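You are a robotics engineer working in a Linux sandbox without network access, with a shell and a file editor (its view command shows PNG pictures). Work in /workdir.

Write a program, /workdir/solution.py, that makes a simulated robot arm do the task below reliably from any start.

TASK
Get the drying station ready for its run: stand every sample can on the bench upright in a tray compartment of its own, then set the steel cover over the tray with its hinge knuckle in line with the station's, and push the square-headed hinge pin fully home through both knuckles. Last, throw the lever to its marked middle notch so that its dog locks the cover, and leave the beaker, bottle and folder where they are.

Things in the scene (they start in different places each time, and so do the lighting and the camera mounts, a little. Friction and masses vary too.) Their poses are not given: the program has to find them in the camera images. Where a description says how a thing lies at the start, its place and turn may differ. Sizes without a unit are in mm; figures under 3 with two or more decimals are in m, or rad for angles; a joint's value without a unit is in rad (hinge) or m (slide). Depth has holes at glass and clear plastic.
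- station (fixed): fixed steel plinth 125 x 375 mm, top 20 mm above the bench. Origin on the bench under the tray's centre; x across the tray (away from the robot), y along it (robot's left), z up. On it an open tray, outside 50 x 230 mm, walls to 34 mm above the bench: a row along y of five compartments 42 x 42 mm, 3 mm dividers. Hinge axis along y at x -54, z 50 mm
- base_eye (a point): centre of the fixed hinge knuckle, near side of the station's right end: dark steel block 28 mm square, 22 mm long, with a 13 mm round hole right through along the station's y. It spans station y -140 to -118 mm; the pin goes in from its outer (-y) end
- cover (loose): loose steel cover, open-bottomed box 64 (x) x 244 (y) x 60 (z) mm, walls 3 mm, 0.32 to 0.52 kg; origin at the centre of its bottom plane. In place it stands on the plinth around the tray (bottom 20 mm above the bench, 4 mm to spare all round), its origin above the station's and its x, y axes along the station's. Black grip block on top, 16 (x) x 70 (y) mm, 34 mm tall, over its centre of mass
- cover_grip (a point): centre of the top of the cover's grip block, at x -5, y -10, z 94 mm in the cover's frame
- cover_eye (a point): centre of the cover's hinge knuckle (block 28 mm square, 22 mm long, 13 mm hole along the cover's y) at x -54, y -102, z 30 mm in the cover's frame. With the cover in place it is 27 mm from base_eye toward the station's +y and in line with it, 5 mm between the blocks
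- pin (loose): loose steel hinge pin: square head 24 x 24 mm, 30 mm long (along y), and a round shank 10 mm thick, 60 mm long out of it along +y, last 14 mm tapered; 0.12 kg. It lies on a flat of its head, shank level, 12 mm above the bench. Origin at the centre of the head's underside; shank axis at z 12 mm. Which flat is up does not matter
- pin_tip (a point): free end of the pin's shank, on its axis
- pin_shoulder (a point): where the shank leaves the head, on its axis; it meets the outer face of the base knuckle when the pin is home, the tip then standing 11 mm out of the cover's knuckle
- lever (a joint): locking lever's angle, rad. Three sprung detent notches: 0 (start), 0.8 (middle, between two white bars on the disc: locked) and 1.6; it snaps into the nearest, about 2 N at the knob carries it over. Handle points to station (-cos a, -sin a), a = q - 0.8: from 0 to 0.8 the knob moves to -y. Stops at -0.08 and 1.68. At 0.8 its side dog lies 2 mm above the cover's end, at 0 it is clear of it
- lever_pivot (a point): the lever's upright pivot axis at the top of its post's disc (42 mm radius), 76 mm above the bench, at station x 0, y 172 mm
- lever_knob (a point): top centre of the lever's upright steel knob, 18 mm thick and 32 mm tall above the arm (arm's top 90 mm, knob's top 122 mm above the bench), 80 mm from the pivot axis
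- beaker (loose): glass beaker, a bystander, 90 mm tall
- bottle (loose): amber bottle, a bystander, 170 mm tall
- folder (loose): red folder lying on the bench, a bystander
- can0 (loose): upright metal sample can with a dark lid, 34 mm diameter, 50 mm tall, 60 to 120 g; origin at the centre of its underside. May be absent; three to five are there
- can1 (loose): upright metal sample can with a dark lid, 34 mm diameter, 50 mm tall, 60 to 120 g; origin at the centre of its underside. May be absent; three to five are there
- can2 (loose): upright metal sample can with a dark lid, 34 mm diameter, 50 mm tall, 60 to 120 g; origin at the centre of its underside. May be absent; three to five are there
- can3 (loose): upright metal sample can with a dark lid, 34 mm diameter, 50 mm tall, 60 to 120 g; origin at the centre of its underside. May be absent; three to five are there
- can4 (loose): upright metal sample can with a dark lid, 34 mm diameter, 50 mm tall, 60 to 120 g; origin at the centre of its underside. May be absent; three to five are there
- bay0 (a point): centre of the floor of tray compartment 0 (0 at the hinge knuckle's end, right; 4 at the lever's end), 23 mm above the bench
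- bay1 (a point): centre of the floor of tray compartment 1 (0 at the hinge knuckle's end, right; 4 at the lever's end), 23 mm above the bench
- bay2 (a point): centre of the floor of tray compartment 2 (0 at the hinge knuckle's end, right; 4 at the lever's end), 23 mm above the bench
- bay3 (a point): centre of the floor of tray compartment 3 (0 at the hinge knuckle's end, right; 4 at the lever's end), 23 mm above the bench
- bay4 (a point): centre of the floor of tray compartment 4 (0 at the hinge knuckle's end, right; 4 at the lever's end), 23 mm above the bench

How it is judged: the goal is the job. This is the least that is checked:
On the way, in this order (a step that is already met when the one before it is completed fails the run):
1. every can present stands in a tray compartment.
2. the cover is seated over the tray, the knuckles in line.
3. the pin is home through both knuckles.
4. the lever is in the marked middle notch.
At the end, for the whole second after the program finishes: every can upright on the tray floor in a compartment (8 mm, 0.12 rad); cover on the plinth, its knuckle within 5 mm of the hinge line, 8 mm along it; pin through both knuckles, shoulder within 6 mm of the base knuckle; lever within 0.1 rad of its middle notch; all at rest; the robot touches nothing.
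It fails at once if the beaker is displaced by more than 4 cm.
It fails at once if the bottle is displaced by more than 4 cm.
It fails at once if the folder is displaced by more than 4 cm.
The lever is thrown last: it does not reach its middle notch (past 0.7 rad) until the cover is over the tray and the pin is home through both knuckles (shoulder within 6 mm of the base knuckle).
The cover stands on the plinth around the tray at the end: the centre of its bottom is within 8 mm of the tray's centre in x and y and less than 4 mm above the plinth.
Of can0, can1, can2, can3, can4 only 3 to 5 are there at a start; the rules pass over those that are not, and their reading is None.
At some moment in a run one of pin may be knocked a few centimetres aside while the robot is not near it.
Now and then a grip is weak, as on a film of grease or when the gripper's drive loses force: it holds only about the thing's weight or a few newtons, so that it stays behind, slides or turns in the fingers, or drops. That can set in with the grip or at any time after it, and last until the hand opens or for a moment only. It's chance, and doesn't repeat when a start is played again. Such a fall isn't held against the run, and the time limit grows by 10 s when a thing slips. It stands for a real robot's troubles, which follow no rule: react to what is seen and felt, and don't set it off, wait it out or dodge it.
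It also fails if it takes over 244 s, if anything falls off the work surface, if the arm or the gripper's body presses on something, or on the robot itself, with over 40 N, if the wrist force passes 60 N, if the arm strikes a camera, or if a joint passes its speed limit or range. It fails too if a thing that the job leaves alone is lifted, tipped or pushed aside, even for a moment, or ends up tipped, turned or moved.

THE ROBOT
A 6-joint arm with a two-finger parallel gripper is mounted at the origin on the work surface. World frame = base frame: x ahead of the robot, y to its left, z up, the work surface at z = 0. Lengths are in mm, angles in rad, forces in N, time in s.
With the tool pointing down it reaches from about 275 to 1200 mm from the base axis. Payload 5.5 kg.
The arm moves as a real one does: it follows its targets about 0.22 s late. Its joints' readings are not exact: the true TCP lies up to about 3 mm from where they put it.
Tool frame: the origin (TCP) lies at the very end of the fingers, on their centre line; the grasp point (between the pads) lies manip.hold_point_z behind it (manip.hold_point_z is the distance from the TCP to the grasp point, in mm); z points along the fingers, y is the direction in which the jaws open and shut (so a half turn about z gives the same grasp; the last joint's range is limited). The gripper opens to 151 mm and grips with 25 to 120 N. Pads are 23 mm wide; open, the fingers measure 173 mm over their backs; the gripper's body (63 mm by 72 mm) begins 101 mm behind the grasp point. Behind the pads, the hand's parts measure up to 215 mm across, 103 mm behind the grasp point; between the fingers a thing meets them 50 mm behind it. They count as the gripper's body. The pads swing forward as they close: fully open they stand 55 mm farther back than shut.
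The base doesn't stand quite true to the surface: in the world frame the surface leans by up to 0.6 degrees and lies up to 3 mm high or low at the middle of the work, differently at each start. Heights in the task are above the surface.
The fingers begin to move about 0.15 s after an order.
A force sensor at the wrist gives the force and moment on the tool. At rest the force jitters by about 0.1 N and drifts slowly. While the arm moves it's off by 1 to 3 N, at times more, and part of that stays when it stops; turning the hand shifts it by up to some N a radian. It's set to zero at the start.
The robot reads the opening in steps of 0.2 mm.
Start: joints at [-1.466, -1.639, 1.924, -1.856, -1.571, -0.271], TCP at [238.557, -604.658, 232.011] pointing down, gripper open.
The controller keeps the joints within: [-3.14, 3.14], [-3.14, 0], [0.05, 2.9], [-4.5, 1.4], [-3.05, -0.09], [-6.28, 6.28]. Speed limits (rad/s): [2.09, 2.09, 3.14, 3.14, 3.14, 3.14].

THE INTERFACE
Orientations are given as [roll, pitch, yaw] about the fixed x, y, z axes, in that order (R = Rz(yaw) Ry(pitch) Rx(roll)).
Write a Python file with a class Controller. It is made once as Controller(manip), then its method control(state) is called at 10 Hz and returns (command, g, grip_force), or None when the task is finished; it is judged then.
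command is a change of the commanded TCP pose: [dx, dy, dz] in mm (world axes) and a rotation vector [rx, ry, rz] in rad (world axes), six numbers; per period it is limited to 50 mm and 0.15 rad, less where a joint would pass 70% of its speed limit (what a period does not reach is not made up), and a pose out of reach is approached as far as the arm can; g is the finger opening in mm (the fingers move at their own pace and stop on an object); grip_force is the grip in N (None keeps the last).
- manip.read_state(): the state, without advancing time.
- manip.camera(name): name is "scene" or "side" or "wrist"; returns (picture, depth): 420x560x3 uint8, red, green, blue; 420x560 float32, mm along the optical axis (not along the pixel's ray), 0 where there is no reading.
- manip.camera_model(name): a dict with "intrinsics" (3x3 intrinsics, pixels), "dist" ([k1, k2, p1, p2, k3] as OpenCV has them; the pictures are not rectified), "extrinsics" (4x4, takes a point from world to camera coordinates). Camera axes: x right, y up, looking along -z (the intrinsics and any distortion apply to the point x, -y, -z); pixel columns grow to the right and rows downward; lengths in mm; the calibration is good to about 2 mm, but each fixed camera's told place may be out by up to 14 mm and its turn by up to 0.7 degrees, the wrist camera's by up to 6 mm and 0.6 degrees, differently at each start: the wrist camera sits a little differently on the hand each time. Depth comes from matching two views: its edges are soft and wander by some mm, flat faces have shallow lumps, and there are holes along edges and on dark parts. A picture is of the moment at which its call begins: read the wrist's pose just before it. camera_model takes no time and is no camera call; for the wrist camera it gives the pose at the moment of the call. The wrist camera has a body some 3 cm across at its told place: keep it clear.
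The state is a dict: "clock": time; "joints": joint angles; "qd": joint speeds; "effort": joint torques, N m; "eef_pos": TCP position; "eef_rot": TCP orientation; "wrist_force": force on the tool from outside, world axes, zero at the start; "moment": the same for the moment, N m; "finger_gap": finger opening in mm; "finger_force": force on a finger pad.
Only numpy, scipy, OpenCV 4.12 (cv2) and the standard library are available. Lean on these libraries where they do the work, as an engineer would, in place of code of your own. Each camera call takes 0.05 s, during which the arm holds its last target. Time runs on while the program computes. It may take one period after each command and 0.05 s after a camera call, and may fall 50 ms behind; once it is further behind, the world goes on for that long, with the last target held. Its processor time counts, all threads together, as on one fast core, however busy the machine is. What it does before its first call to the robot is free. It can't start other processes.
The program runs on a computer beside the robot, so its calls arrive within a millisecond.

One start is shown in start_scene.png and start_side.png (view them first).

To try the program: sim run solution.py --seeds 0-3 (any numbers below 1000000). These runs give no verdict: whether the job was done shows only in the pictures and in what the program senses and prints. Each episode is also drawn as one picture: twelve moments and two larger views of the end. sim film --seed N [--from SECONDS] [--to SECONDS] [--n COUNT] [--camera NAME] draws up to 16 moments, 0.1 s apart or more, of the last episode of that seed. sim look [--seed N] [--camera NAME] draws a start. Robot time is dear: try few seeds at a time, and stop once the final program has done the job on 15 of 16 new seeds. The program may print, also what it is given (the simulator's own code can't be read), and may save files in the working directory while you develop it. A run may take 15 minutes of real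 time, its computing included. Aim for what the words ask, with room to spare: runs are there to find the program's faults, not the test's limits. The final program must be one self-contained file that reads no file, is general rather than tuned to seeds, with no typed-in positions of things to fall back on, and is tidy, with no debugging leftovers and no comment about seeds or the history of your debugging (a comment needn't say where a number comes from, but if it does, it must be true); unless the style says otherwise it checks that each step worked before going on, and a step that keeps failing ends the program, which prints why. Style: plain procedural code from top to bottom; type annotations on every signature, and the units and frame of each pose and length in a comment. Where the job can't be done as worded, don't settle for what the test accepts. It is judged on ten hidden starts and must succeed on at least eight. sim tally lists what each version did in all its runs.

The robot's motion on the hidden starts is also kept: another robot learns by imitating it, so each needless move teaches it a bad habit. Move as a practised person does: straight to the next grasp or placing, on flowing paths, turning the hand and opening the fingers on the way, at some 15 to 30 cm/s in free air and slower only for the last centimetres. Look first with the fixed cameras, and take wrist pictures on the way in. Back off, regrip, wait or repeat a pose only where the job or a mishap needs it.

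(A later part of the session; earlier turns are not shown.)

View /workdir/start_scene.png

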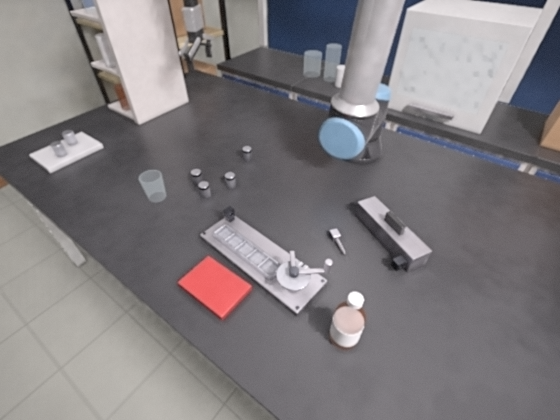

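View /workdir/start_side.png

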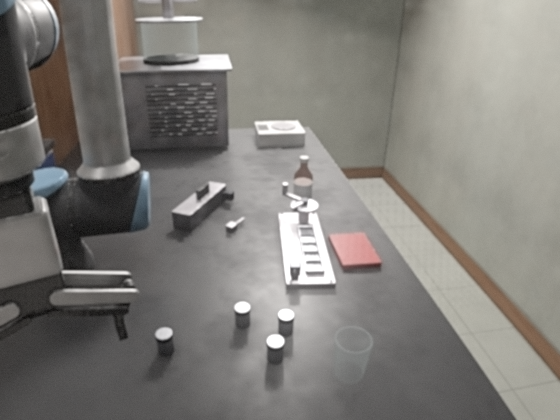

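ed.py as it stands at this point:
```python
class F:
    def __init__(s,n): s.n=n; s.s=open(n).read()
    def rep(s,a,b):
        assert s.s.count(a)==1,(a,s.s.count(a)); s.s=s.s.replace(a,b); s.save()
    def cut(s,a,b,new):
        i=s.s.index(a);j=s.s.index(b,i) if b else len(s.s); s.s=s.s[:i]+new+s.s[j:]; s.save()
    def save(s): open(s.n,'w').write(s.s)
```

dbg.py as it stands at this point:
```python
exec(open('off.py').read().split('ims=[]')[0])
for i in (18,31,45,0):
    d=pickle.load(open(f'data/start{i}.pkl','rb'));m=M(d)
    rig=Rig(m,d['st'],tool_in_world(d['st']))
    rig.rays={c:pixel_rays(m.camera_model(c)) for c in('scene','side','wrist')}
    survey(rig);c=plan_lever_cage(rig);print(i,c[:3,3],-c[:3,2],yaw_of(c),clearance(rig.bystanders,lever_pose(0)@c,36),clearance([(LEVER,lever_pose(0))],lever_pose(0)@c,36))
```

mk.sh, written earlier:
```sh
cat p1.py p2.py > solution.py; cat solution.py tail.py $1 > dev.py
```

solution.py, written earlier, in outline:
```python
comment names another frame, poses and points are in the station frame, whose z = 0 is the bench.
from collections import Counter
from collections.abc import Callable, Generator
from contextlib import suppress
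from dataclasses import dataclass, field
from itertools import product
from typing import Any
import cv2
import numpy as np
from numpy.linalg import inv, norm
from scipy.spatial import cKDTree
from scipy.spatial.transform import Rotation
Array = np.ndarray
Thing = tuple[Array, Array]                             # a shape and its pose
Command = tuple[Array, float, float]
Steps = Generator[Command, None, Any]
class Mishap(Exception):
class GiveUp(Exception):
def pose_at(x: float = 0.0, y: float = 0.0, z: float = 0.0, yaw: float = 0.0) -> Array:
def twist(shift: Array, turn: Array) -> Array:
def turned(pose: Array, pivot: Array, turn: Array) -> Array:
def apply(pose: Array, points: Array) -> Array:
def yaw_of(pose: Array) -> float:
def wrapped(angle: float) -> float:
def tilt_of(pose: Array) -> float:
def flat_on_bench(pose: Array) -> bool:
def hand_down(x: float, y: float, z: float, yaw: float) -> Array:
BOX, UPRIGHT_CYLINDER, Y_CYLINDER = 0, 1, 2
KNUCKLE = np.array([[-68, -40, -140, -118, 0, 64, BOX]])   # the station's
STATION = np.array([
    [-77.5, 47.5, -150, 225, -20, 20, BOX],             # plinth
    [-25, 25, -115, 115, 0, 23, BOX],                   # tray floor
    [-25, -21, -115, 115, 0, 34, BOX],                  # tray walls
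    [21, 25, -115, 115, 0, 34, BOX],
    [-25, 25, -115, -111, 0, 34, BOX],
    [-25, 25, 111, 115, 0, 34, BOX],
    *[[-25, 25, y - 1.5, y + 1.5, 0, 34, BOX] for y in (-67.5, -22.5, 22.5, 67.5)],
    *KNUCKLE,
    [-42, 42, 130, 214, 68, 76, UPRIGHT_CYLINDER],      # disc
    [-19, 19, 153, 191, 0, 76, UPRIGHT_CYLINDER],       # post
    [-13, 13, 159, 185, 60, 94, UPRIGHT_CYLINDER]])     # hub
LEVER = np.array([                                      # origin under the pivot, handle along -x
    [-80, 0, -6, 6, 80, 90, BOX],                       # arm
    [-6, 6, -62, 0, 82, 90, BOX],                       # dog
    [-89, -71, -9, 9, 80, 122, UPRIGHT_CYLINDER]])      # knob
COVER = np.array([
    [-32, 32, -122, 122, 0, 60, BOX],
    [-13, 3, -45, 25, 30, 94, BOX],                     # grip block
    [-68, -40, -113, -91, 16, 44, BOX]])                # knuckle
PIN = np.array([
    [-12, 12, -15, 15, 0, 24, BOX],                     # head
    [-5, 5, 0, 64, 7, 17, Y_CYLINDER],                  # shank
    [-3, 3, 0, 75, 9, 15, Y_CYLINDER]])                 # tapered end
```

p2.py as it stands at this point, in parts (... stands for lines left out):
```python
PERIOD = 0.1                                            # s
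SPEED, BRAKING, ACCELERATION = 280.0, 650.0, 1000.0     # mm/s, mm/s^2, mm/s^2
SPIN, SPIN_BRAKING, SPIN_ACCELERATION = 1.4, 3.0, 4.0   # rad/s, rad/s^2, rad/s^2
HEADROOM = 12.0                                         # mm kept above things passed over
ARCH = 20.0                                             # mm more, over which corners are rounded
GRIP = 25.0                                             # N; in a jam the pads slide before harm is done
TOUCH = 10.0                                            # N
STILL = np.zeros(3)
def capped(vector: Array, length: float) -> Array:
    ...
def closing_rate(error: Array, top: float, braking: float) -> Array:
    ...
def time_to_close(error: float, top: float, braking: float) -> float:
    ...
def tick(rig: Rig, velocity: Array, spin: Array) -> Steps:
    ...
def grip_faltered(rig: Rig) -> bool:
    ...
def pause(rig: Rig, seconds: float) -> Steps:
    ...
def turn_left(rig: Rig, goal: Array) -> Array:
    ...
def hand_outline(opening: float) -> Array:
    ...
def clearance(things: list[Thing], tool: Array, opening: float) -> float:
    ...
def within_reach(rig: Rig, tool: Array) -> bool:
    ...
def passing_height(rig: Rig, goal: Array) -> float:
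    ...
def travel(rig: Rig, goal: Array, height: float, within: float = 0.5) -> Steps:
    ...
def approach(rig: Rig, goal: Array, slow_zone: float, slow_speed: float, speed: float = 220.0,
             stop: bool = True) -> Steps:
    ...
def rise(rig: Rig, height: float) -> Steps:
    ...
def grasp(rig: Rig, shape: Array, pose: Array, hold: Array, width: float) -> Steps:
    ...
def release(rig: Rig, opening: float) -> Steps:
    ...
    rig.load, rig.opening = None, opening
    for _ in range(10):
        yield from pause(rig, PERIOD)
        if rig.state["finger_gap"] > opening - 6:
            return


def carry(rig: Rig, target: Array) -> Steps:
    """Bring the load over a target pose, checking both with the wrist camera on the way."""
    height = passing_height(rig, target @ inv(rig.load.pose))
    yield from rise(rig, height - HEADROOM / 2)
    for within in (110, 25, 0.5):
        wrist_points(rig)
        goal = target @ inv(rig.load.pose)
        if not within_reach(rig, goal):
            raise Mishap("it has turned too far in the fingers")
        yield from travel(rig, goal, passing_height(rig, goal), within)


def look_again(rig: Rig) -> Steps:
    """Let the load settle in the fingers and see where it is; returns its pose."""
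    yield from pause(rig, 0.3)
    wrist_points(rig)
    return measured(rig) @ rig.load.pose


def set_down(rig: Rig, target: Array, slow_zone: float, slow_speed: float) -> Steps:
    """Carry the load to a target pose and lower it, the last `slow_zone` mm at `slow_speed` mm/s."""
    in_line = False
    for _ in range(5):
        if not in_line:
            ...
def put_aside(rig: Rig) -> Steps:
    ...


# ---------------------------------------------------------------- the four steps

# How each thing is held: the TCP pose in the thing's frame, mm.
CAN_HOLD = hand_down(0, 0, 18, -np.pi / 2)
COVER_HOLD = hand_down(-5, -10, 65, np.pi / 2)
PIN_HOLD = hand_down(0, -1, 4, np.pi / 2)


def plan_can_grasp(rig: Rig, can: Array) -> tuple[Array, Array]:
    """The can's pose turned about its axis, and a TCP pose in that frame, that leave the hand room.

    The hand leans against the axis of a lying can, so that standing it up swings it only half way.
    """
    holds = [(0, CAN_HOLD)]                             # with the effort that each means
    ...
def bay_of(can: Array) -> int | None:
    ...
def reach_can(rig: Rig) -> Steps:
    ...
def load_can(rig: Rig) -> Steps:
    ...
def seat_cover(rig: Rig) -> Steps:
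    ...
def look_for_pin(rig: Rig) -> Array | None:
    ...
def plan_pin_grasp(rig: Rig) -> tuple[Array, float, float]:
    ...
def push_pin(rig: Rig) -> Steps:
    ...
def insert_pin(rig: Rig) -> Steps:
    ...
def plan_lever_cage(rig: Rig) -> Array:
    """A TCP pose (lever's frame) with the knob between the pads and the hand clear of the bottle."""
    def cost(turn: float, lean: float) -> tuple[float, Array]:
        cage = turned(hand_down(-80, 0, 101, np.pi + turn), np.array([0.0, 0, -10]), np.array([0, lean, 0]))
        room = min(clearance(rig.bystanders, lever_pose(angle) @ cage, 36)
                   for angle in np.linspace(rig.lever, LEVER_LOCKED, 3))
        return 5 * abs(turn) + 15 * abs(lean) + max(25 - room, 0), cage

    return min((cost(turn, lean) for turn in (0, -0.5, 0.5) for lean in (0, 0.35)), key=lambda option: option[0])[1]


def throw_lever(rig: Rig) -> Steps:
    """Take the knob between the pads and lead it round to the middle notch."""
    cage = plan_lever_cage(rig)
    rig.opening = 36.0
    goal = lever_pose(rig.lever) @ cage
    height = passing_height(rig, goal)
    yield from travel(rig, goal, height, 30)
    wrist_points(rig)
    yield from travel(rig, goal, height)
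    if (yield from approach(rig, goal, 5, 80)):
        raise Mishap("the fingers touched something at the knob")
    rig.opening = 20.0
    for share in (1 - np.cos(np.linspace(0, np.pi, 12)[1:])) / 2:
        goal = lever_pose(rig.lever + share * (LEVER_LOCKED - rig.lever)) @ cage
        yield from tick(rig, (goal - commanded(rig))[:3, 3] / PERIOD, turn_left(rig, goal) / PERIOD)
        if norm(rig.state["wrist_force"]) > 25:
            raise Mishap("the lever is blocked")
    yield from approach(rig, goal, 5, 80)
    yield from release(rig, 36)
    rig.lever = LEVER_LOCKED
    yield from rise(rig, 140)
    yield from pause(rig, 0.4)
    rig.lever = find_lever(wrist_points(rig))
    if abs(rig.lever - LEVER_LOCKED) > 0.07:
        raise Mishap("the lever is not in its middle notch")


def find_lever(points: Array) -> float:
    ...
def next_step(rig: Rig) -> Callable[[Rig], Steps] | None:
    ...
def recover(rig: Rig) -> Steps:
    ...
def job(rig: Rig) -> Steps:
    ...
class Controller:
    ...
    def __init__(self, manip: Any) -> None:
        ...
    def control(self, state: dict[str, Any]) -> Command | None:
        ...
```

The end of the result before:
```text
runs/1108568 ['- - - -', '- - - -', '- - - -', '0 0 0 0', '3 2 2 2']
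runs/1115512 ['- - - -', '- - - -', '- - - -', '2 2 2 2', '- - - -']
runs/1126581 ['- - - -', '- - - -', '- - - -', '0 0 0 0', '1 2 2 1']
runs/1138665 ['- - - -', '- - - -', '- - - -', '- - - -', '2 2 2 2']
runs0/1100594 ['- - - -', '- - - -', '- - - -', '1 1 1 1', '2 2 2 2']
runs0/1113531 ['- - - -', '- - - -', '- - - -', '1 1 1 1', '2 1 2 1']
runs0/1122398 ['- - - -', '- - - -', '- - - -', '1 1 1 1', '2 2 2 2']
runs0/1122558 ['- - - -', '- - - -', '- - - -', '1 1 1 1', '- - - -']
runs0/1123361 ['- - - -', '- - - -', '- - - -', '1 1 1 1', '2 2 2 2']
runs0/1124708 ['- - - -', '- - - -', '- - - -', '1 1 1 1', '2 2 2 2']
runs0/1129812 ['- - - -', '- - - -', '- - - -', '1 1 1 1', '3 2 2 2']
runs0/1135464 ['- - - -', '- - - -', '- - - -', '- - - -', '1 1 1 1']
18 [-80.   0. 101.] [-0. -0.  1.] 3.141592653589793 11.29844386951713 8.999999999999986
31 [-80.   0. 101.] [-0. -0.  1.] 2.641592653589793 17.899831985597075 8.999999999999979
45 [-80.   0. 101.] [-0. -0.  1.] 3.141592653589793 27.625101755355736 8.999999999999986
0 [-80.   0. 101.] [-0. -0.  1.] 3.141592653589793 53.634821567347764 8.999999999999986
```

```bash
cd /workdir; python3 - <<'E'
from ed import F
p=F('p1.py');q=F('p2.py')
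q.cut("def carry","def look_again",'''def carry(rig: Rig, target: Array) -> Steps:
    """Bring the load over a target pose, checking both with the wrist camera on the way."""
    yield from rise(rig, passing_height(rig, target @ inv(rig.load.pose)) - HEADROOM / 2)
    for within in (110, 25, 0.5) if rig.station_seen else (170, 110, 60, 25, 0.5):
        wrist_points(rig)
        goal = target @ inv(rig.load.pose)
        if not within_reach(rig, goal):
            raise Mishap("it has turned too far in the fingers")
        yield from travel(rig, goal, passing_height(rig, goal), within)
    if not rig.station_seen:
        viewpoint = hand_down(-30, -50, 0, -np.pi / 2)  # with the knuckle under the camera
        yield from travel(rig, viewpoint, passing_height(rig, viewpoint))
        yield from look_again(rig)
        if not rig.station_seen:
            raise Mishap("the wrist camera does not make out the station")
        yield from carry(rig, target)


''')
q.cut("    def cost(turn","def throw_lever",'''    def cost(turn: float) -> float:
        room = min(clearance(rig.bystanders, lever_pose(angle) @ KNOB_CAGE @ pose_at(yaw=turn), rig.opening)
                   for angle in np.linspace(rig.lever, LEVER_LOCKED, 3))
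        return 4 * abs(turn) + max(25 - room, 0)

    return KNOB_CAGE @ pose_at(yaw=min((0, -0.5, 0.5, -1.0, 1.0), key=cost))


''')
q.rep("PIN_HOLD = hand_down(0, -1, 4, np.pi / 2)\n","PIN_HOLD = hand_down(0, -1, 4, np.pi / 2)\nKNOB_CAGE = hand_down(-80, 0, 104, np.pi)\n")
q.rep("    cage = plan_lever_cage(rig)\n    rig.opening = 36.0\n","    rig.opening = 32.0\n    cage = plan_lever_cage(rig)\n")
q.rep("release(rig, 36)","release(rig, 32)")
E
sh mk.sh; cat > dbg.py <<'E'
from solution import *
rig=Rig(None,{},np.eye(4));rig.opening=32
for x,y in((6,286),(-38,306),(-10,282),(-25,285),(-50,288),(-80,290),(20,280)):
    rig.bystanders=[(BOTTLE,pose_at(x,y))];c=plan_lever_cage(rig);print(x,y,round(wrapped(yaw_of(c)-np.pi),2),round(clearance(rig.bystanders,lever_pose(0)@c,32)))
E
python3 dbg.py; rm -rf runs/*; time sim run dev.py --seeds 16-27 | grep -v drawn
```

```text
6 286 1.0 22
-38 306 -1.0 29
-10 282 -1.0 10
-25 285 -1.0 9
-50 288 -1.0 7
-80 290 -0.5 14
20 280 1.0 33
seed 16: ran (48.5 s)
  peaks (forces smoothed over 0.04 s; joint_speed as a share of its limit): {'wrist_N': 16.12, 'joint_speed': 0.47}
  printed:
    key 1141717
    9.8 s, load_can: it slipped out of the fingers
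    12.8 s, load_can: it slipped out of the fingers
    t 47.1 filled [2, 1, 0] cover [-1.   0.2 20.1 -0.   0.   0.2] pin [ -54.2 -156.3   34.8    4.     0.1    0.2] lever 0.783 weak [9.6, 12.7]
seed 17: ran (51.85 s, 0.05 s of it while the program computed)
  peaks (forces smoothed over 0.04 s; joint_speed as a share of its limit): {'wrist_N': 15.24, 'joint_speed': 0.38}
  printed:
    key 1127782
    t 50.5 filled [3, 2, 1, 0] cover [-1.3 -0.  20.1 -0.1  0.3 -0.2] pin [ -54.  -157.8   34.6    4.7    1.3    0.2] lever 0.782 weak []
seed 18: ran (50.1 s)
  peaks (forces smoothed over 0.04 s; joint_speed as a share of its limit): {'wrist_N': 11.91, 'joint_speed': 0.43}
  printed:
    key 1121214
    t 48.8 filled [3, 2, 1, 0] cover [-0.8  0.1 19.6  0.  -0.   0.7] pin [ -54.4 -156.3   34.3    3.9   -3.2   -0. ] lever 0.776 weak [18.1, 24.9]
seed 19: ran (50.2 s)
  peaks (forces smoothed over 0.04 s; joint_speed as a share of its limit): {'wrist_N': 13.16, 'joint_speed': 0.45}
  printed:
    key 1136440
    t 48.9 filled [3, 2, 1, 0] cover [-0.8 -0.  20.2 -0.1 -0.1  0.3] pin [ -54.8 -156.5   34.7    3.9    1.3    0.1] lever 0.786 weak []
seed 20: ran (45.0 s)
  peaks (forces smoothed over 0.04 s; joint_speed as a share of its limit): {'wrist_N': 13.74, 'joint_speed': 0.39}
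  printed:
    key 1118797
    30.4 s, insert_pin: it slipped out of the fingers
    t 43.6 filled [2, 1, 0] cover [-1.8  0.4 20.  -0.   0.   0. ] pin [ -54.2 -156.5   34.7    4.7    0.2    0.1] lever 0.79 weak [3.8, 30.1]
seed 21: ran (41.0 s)
  peaks (forces smoothed over 0.04 s; joint_speed as a share of its limit): {'wrist_N': 15.46, 'joint_speed': 0.38}
  printed:
    key 1117360
    t 39.6 filled [2, 1, 0] cover [-0.3 -0.1 20.3 -0.   0.2 -0.1] pin [ -54.4 -156.9   35.     4.3    0.2    0.1] lever 0.779 weak []
seed 22: ran (53.0 s)
  peaks (forces smoothed over 0.04 s; joint_speed as a share of its limit): {'wrist_N': 15.18, 'joint_speed': 0.54}
  printed:
    key 1127179
    31.6 s, seat_cover: it slipped out of the fingers
    t 51.6 filled [3, 2, 1, 0] cover [-1.3  0.  20.1 -0.   0.   0.4] pin [ -54.  -156.5   34.6    3.9   -1.     0. ] lever 0.784 weak [31.1]
seed 23: ran (41.4 s)
  peaks (forces smoothed over 0.04 s; joint_speed as a share of its limit): {'wrist_N': 11.96, 'joint_speed': 0.44}
  printed:
    key 1113960
    t 40.0 filled [2, 1, 0] cover [-1.2 -0.  20.1 -0.   0.1  0.2] pin [ -54.3 -156.3   34.8    3.9    0.1    0.2] lever 0.789 weak []
seed 24: ran (59.2 s)
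  peaks (forces smoothed over 0.04 s; joint_speed as a share of its limit): {'wrist_N': 12.73, 'joint_speed': 0.42}
  printed:
    key 1122806
    t 57.9 filled [4, 3, 2, 1, 0] cover [-1.2  0.4 19.8 -0.1 -0.   0.1] pin [ -54.1 -156.9   34.5    4.2   -0.9   -0.1] lever 0.779 weak [10.3]
seed 25: ran (56.6 s)
  peaks (forces smoothed over 0.04 s; joint_speed as a share of its limit): {'wrist_N': 15.52, 'joint_speed': 0.51}
  printed:
    key 1124769
    t 55.2 filled [4, 3, 2, 1, 0] cover [-1.4  0.  20.  -0.1  0.   0.2] pin [ -53.7 -157.4   34.7    4.    -3.7   -0.1] lever 0.786 weak []
seed 26: ran (65.2 s)
  peaks (forces smoothed over 0.04 s; joint_speed as a share of its limit): {'wrist_N': 12.65, 'joint_speed': 0.51}
  printed:
    key 1124676
    46.2 s, insert_pin: the pin has to be moved before it can be gripped by its flats
    t 63.9 filled [4, 3, 2, 1, 0] cover [-1.7  1.1 19.7 -0.1  0.3  0.2] pin [ -54.1 -157.2   34.6    4.4    0.     0.2] lever 0.778 weak []
seed 27: ran (49.6 s)
  peaks (forces smoothed over 0.04 s; joint_speed as a share of its limit): {'wrist_N': 6.9, 'joint_speed': 0.38}
  printed:
    key 1132277
    t 48.2 filled [3, 2, 1, 0] cover [-1.7  0.2 20.2 -0.   0.1  0.1] pin [ -54.  -156.7   34.7    4.3    0.7    0.3] lever 0.783 weak [4.1]
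12 run

real	15m0.851s
user	0m0.069s
sys	0m0.033s
```

```bash
cd /workdir && sh mk.sh && wc -l solution.py && cat -n p1.py | sed -n 1,330p
```

```bash
cd /workdir && cat -n p1.py | sed -n 331,700p
```

```bash
cd /workdir && cat -n p2.py | sed -n 1,300p
```

```bash
cd /workdir && cat -n p2.py | sed -n 301,700p; sim tally; ls pics | head -80
```

```text
1237 solution.py
     1	"""Load the drying station with its cans, seat and pin the cover, and lock it with the lever.
     2	
     3	Lengths are in mm, angles in rad, forces in N, times in s. A pose is a 4x4 matrix. Unless a
     4	comment names another frame, poses and points are in the station frame, whose z = 0 is the bench.
     5	Steps that move the robot are generators that yield one command per control period.
     6	"""
     7	from collections import Counter
     8	from collections.abc import Callable, Generator
     9	from contextlib import suppress
    10	from dataclasses import dataclass, field
    11	from itertools import product
    12	from typing import Any
    13	
    14	import cv2
    15	import numpy as np
    16	from numpy.linalg import inv, norm
    17	from scipy.spatial import cKDTree
    18	from scipy.spatial.transform import Rotation
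    19	
    20	cv2.setNumThreads(1)
    21	
    22	Array = np.ndarray
    23	Thing = tuple[Array, Array]                             # a shape and its pose
    24	Command = tuple[Array, float, float]
    25	Steps = Generator[Command, None, Any]
    26	
    27	
    28	class Mishap(Exception):
    29	    """One try at a step went wrong; the step may be tried again."""
    30	
    31	
    32	class GiveUp(Exception):
    33	    """The job cannot go on."""
    34	
    35	
    36	# ---------------------------------------------------------------- geometry
    37	
    38	def pose_at(x: float = 0.0, y: float = 0.0, z: float = 0.0, yaw: float = 0.0) -> Array:
    39	    """A level pose: position in mm and turn about z in rad, in the caller's frame."""
    40	    c, s = np.cos(yaw), np.sin(yaw)
    41	    return np.array([[c, -s, 0, x], [s, c, 0, y], [0, 0, 1, z], [0, 0, 0, 1]])
    42	
    43	
    44	def twist(shift: Array, turn: Array) -> Array:
    45	    """The pose made of a shift (mm) and a rotation vector (rad), in the caller's frame."""
    46	    pose = pose_at(*shift)
    47	    pose[:3, :3] = cv2.Rodrigues(np.asarray(turn, float))[0]
    48	    return pose
    49	
    50	
    51	def turned(pose: Array, pivot: Array, turn: Array) -> Array:
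    52	    """A pose after a turn (rotation vector, rad) about a pivot (mm), both in its own frame."""
    53	    return pose @ twist(pivot, turn) @ pose_at(*-pivot)
    54	
    55	
    56	def apply(pose: Array, points: Array) -> Array:
    57	    """Take points (mm) from a pose's own frame to the frame in which the pose is given."""
    58	    pose = pose.astype(np.result_type(points, np.float32))
    59	    return points @ pose[:3, :3].T + pose[:3, 3]
    60	
    61	
    62	def yaw_of(pose: Array) -> float:
    63	    """Heading of a pose's x axis, rad."""
    64	    return float(np.arctan2(pose[1, 0], pose[0, 0]))
    65	
    66	
    67	def wrapped(angle: float) -> float:
    68	    """The same angle between -pi and pi, rad."""
    69	    return (angle + np.pi) % (2 * np.pi) - np.pi
    70	
    71	
    72	def tilt_of(pose: Array) -> float:
    73	    """Angle between a pose's z axis and the vertical line, rad."""
    74	    return float(np.arccos(min(abs(pose[2, 2]), 1)))
    75	
    76	
    77	def flat_on_bench(pose: Array) -> bool:
    78	    """Whether a pose (station frame) is that of a thing found standing on the bench."""
    79	    return bool(abs(pose[2, 3]) < 1e-3 and tilt_of(pose) < 1e-3)
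    80	
    81	
    82	def hand_down(x: float, y: float, z: float, yaw: float) -> Array:
    83	    """TCP pose (mm, rad, caller's frame) with the fingers down and the camera's side toward yaw."""
    84	    return pose_at(x, y, z, yaw) @ np.diag([1.0, -1.0, -1.0, 1.0])
    85	
    86	
    87	# ---------------------------------------------------------------- shapes of the things
    88	
    89	# A shape is a union of parts, one per row: x, y and z ranges (mm, the thing's own frame) and a
    90	# kind. A cylinder is given by the box around it.
    91	BOX, UPRIGHT_CYLINDER, Y_CYLINDER = 0, 1, 2
    92	KNUCKLE = np.array([[-68, -40, -140, -118, 0, 64, BOX]])   # the station's
    93	STATION = np.array([
    94	    [-77.5, 47.5, -150, 225, -20, 20, BOX],             # plinth
    95	    [-25, 25, -115, 115, 0, 23, BOX],                   # tray floor
    96	    [-25, -21, -115, 115, 0, 34, BOX],                  # tray walls
    97	    [21, 25, -115, 115, 0, 34, BOX],
    98	    [-25, 25, -115, -111, 0, 34, BOX],
    99	    [-25, 25, 111, 115, 0, 34, BOX],
   100	    *[[-25, 25, y - 1.5, y + 1.5, 0, 34, BOX] for y in (-67.5, -22.5, 22.5, 67.5)],
   101	    *KNUCKLE,
   102	    [-42, 42, 130, 214, 68, 76, UPRIGHT_CYLINDER],      # disc
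   103	    [-19, 19, 153, 191, 0, 76, UPRIGHT_CYLINDER],       # post
   104	    [-13, 13, 159, 185, 60, 94, UPRIGHT_CYLINDER]])     # hub
   105	LEVER = np.array([                                      # origin under the pivot, handle along -x
   106	    [-80, 0, -6, 6, 80, 90, BOX],                       # arm
   107	    [-6, 6, -62, 0, 82, 90, BOX],                       # dog
   108	    [-89, -71, -9, 9, 80, 122, UPRIGHT_CYLINDER]])      # knob
   109	COVER = np.array([
   110	    [-32, 32, -122, 122, 0, 60, BOX],
   111	    [-13, 3, -45, 25, 30, 94, BOX],                     # grip block
   112	    [-68, -40, -113, -91, 16, 44, BOX]])                # knuckle
   113	PIN = np.array([
   114	    [-12, 12, -15, 15, 0, 24, BOX],                     # head
   115	    [-5, 5, 0, 64, 7, 17, Y_CYLINDER],                  # shank
   116	    [-3, 3, 0, 75, 9, 15, Y_CYLINDER]])                 # tapered end
   117	CAN = np.array([[-17, 17, -17, 17, 0, 50, UPRIGHT_CYLINDER]])
   118	BEAKER = np.array([[-40, 40, -40, 40, 0, 90, UPRIGHT_CYLINDER]])
   119	BOTTLE = np.array([[-40, 40, -40, 40, 0, 135, UPRIGHT_CYLINDER],
   120	                   [-20, 20, -20, 20, 0, 170, UPRIGHT_CYLINDER]])
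   121	
   122	# Where the things belong (mm, station frame).
   123	BAYS = [pose_at(0, y, 23) for y in (-90, -45, 0, 45, 90)]
   124	COVER_SEAT = pose_at(0, 0, 20)
   125	PIN_HOME = pose_at(-54, -155, 38)
   126	LEVER_LOCKED = 0.8                                      # rad
   127	
   128	# Points of the things (mm, each in its own frame).
   129	CAN_MIDDLE = np.array([0.0, 0, 25])
   130	COVER_TOP = np.array([0.0, 0, 60])
   131	PIN_MIDDLE = np.array([0.0, 0, 12])
   132	PIN_SHOULDER = np.array([0.0, 15, 12])
   133	PIN_TIP = np.array([0.0, 75, 12])
   134	
   135	
   136	def lever_pose(angle: float) -> Array:
   137	    """Pose of the lever's shape (station frame) at a joint angle in rad."""
   138	    return pose_at(0, 172, 0, angle - LEVER_LOCKED)
   139	
   140	
   141	def corners(shape: Array) -> Array:
   142	    """Corners of the boxes around a shape's parts, mm, in its own frame."""
   143	    return np.array([[part[i], part[j], part[k]] for part in shape
   144	                     for i in (0, 1) for j in (2, 3) for k in (4, 5)])
   145	
   146	
   147	def surface_distance(shape: Array, points: Array) -> Array:
   148	    """Signed distance (mm, negative inside) from points in a shape's own frame to its surface."""
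   149	    centre = (shape[:, 0:6:2] + shape[:, 1:6:2]).astype(np.float32) / 2
   150	    half = (shape[:, 1:6:2] - shape[:, 0:6:2]).astype(np.float32) / 2
   151	    offset = np.abs(np.ascontiguousarray(points.T)[:, None, :] - centre.T.copy()[:, :, None])
   152	    beyond = offset - half.T.copy()[:, :, None]
   153	    for kind, across in ((UPRIGHT_CYLINDER, 1), (Y_CYLINDER, 2)):
   154	        rows = shape[:, 6] == kind
   155	        beyond[0, rows] = np.sqrt(offset[0, rows] ** 2 + offset[across, rows] ** 2) - half[rows, :1]
   156	        beyond[across, rows] = -np.inf
   157	    outside = np.sqrt((np.maximum(beyond, 0) ** 2).sum(axis=0))
   158	    return (outside + np.minimum(beyond.max(axis=0), 0)).min(axis=0)
   159	
   160	
   161	def close_to(points: Array, shape: Array, pose: Array, margin: float) -> Array:
   162	    """Mask of the points inside a posed shape or within a margin (mm) of it; one frame for both."""
   163	    local = apply(inv(pose), points)
   164	    low, high = shape[:, 0:6:2].min(axis=0) - margin, shape[:, 1:6:2].max(axis=0) + margin
   165	    mask = ((local > low) & (local < high)).all(axis=1)
   166	    mask[mask] = surface_distance(shape, local[mask]) < margin
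   167	    return mask
   168	
   169	
   170	def without(points: Array, things: list[Thing], margin: float) -> Array:
   171	    """The points farther than a margin (mm) from every (shape, pose); one frame for all."""
   172	    for shape, pose in things:
   173	        points = points[~close_to(points, shape, pose, margin)]
   174	    return points
   175	
   176	
   177	def thinned(points: Array, count: int) -> Array:
   178	    """At most `count` of the points, evenly picked."""
   179	    return points[np.linspace(0, len(points) - 1, min(count, len(points))).astype(int)]
   180	
   181	
   182	# How far a fit may expect to move a pose: mm along, then rad about, the thing's own x, y and z.
   183	SLIDE = np.array([20, 20, 0, 0, 0, 0.3])
   184	SLIDE_ROUND = np.array([20, 20, 0, 0, 0, 0])
   185	DRIFT = np.array([0.3, 0.3, 0, 0, 0, 0.001])
   186	SWIVEL = np.array([0, 0, 0, 0, 0, 0.3])
   187	IN_FINGERS = np.array([1, 10, 10, 0.3, 0, 0.003])       # the jaws close along x
   188	IN_HOLE = np.array([3, 10, 10, 0.1, 0.1, 0.003])
   189	ANYHOW = np.array([20, 20, 20, 0.5, 0.5, 0.5])
   190	
   191	
   192	def fit(points: Array, shape: Array, guess: Array, freedom: Array, reach: float = 10.0) -> Array:
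   193	    """Move a guessed pose, about `reach` mm wrong at most, until the shape lies on the points.
   194	
   195	    Reweighted least squares that trusts ever fewer outliers; the bench counts as a surface too.
   196	    """
   197	    near = thinned(points[close_to(points, shape, guess, reach)], 1500).astype(np.float32)
   198	    if len(near) < 15:
   199	        return guess
   200	    height = near[:, 2].copy()
   201	    near[:, 2] = np.maximum(height, 3)                  # so that bench points repel the shape
   202	    probes = np.vstack([np.zeros(3), 0.05 * np.eye(3)]).astype(np.float32)[:, None]
   203	    pose, moved = guess, np.zeros(6)
   204	    for scale in np.r_[np.geomspace(reach, 0.8, 9), 0.8, 0.8]:
   205	        local = apply(inv(pose), near)
   206	        distance = surface_distance(shape, (local + probes).reshape(-1, 3)).reshape(4, -1)
   207	        normal = (distance[1:] - distance[0]).T / 0.05
   208	        slope = np.c_[normal, np.cross(local, normal)] * freedom
   209	        weight = (distance[0] < height) / (1 + (distance[0] / scale) ** 2) ** 2
   210	        step = np.linalg.solve((slope.T * weight) @ slope + np.eye(6),
   211	                               slope.T @ (weight * distance[0]) - moved)
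   212	        moved += step
   213	        pose = pose @ twist(*np.split(step * freedom, 2))
   214	    return pose
   215	
   216	
   217	def support(points: Array, shape: Array, pose: Array, slack: float = 2.0) -> int:
   218	    """Number of points above the bench within `slack` mm of a posed shape, less those inside it."""
   219	    near = points[close_to(points, shape, pose, slack)]
   220	    distance = surface_distance(shape, apply(inv(pose), near + [0, 0, 4] * (near[:, 2:] < 5)))
   221	    return int(((distance > -slack) & (near[:, 2] > 5)).sum() - 2 * (distance < -slack).sum())
   222	
   223	
   224	def confirmed(points: Array, shape: Array, pose: Array, least: int, slack: float = 2.0) -> bool:
   225	    """Whether at least `least` points, and most of those around it, support a posed shape."""
   226	    around = close_to(layer(points, 5, np.inf), shape, pose, 4 * slack).sum()
   227	    return support(points, shape, pose, slack) > max(least, 0.7 * around)
   228	
   229	
   230	def best_fit(points: Array, shape: Array, guesses: list[Array], freedom: Array,
   231	             reach: float, slack: float) -> Array:
   232	    """The best supported of the fits from several guesses; reach and slack in mm, as above."""
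   233	    return max((fit(points, shape, guess, freedom, reach) for guess in guesses),
   234	               key=lambda pose: support(points, shape, pose, slack))
   235	
   236	
   237	def fit_station(points: Array, guess: Array, reach: float) -> Array:
   238	    """Fit the station from a guess up to `reach` mm wrong: first without its repeating tray walls."""
   239	    outline = STATION[(STATION[:, 5] < 22) | (STATION[:, 5] > 40)]
   240	    plain = points[(points[:, 2] < 23) | (points[:, 2] > 40)]
   241	    for stage in (reach, 12):
   242	        guess = fit(plain, outline, guess, SLIDE, stage)
   243	    return fit(points, STATION, guess, SLIDE, 6)
   244	
   245	
   246	def levelling(points: Array, band: float) -> Array:
   247	    """Pose of the bench plane in the points' frame, where it lies within `band` mm of z = 0."""
   248	    points = thinned(points, 3000).astype(float)
   249	    design = np.c_[points[:, :2], np.ones(len(points))]
   250	    plane = np.zeros(3)
   251	    for limit in np.geomspace(band, band / 5, 5):
   252	        flat = np.abs(points[:, 2] - design @ plane) < limit
   253	        if flat.sum() > 100:
   254	            plane = np.linalg.lstsq(design[flat], points[flat, 2], rcond=None)[0]
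   255	    return twist(np.array([0, 0, plane[2]]), np.array([plane[1], -plane[0], 0]))
   256	
   257	
   258	def layer(points: Array, low: float, high: float) -> Array:
   259	    """The points between two heights above the bench, mm."""
   260	    return points[(points[:, 2] > low) & (points[:, 2] < high)]
   261	
   262	
   263	def clumps(points: Array, radius: float, least: int) -> list[Array]:
   264	    """Centres (mm) of the spots with at least `least` points within a radius, densest first."""
   265	    found = []
   266	    while len(points) >= least:
   267	        counts = cKDTree(points[:, :2]).query_ball_point(points[:, :2], radius, return_length=True)
   268	        if counts.max() < least:
   269	            break
   270	        distance = norm(points[:, :2] - points[counts.argmax(), :2], axis=1)
   271	        found.append(points[distance < 1.3 * radius].mean(axis=0))
   272	        points = points[distance > 2 * radius]
   273	    return found
   274	
   275	
   276	def slab_guesses(points: Array, centre: tuple[float, float]) -> list[Array]:
   277	    """Both poses, half a turn apart, of a long thing whose flat top is the points' largest patch.
   278	
   279	    `centre` is the middle of that top in the thing's own frame, mm; its length runs along y.
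   280	    """
   281	    cell = 5.0                                          # mm
   282	    if len(points) < 100:
   283	        return []
   284	    corner = points[:, :2].min(axis=0) - 4 * cell
   285	    index = ((points[:, :2] - corner) / cell).astype(int)
   286	    grid = np.zeros(index.max(axis=0)[::-1] + 5, np.uint8)
   287	    grid[index[:, 1], index[:, 0]] = 1
   288	    grid = cv2.morphologyEx(grid, cv2.MORPH_CLOSE, np.ones((3, 3), np.uint8))
   289	    grid = cv2.morphologyEx(grid, cv2.MORPH_OPEN, np.ones((5, 5), np.uint8))
   290	    outlines = cv2.findContours(grid, cv2.RETR_EXTERNAL, cv2.CHAIN_APPROX_SIMPLE)[0]
   291	    if not outlines:
   292	        return []
   293	    middle, (width, length), degrees = cv2.minAreaRect(max(outlines, key=cv2.contourArea))
   294	    x, y = corner + (np.array(middle) + 0.5) * cell
   295	    yaw = np.radians(degrees + (90 if width > length else 0))
   296	    return [pose_at(x, y, 0, yaw + flip) @ pose_at(-centre[0], -centre[1]) for flip in (0, np.pi)]
   297	
   298	
   299	# ---------------------------------------------------------------- the robot and its cameras
   300	
   301	@dataclass
   302	class Load:
   303	    """The thing in the hand."""
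   304	    shape: Array
   305	    pose: Array                                         # tool frame
   306	    width: float                                        # finger opening on it, mm
   307	    pad_force: float                                    # N, when it was last looked at
   308	
   309	
   310	@dataclass
   311	class Rig:
   312	    """What the program knows about the robot and the bench."""
   313	    manip: Any
   314	    state: dict[str, Any]
   315	    command: Array                                      # commanded TCP pose, world frame
   316	    frame: Array = field(default_factory=pose_at)       # station frame, in the world frame
   317	    station_seen: bool = False                          # by the wrist camera
   318	    mount: Array = field(default_factory=pose_at)       # wrist camera pose, tool frame
   319	    fixed: dict[str, Array] = field(default_factory=dict)   # fixed cameras' poses
   320	    rays: dict[str, Array] = field(default_factory=dict)    # per pixel, camera frame, depth 1 mm
   321	    velocity: Array = field(default_factory=lambda: np.zeros(3))    # commanded, mm/s
   322	    spin: Array = field(default_factory=lambda: np.zeros(3))        # commanded, rad/s
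   323	    opening: float = 151.0                              # ordered finger opening, mm
   324	    load: Load | None = None
   325	    shades: Array | None = None                         # grey levels of the latest wrist points
   326	    bystanders: list[Thing] = field(default_factory=list)
   327	    cans: list[Array] = field(default_factory=list)     # poses of the cans outside the tray
   328	    can_count: int = 0                                  # in and outside the tray
   329	    filled: list[int] = field(default_factory=list)     # numbers of the bays that hold a can
   330	    cover: Array | None = None                          # pose; None if held or not known
```

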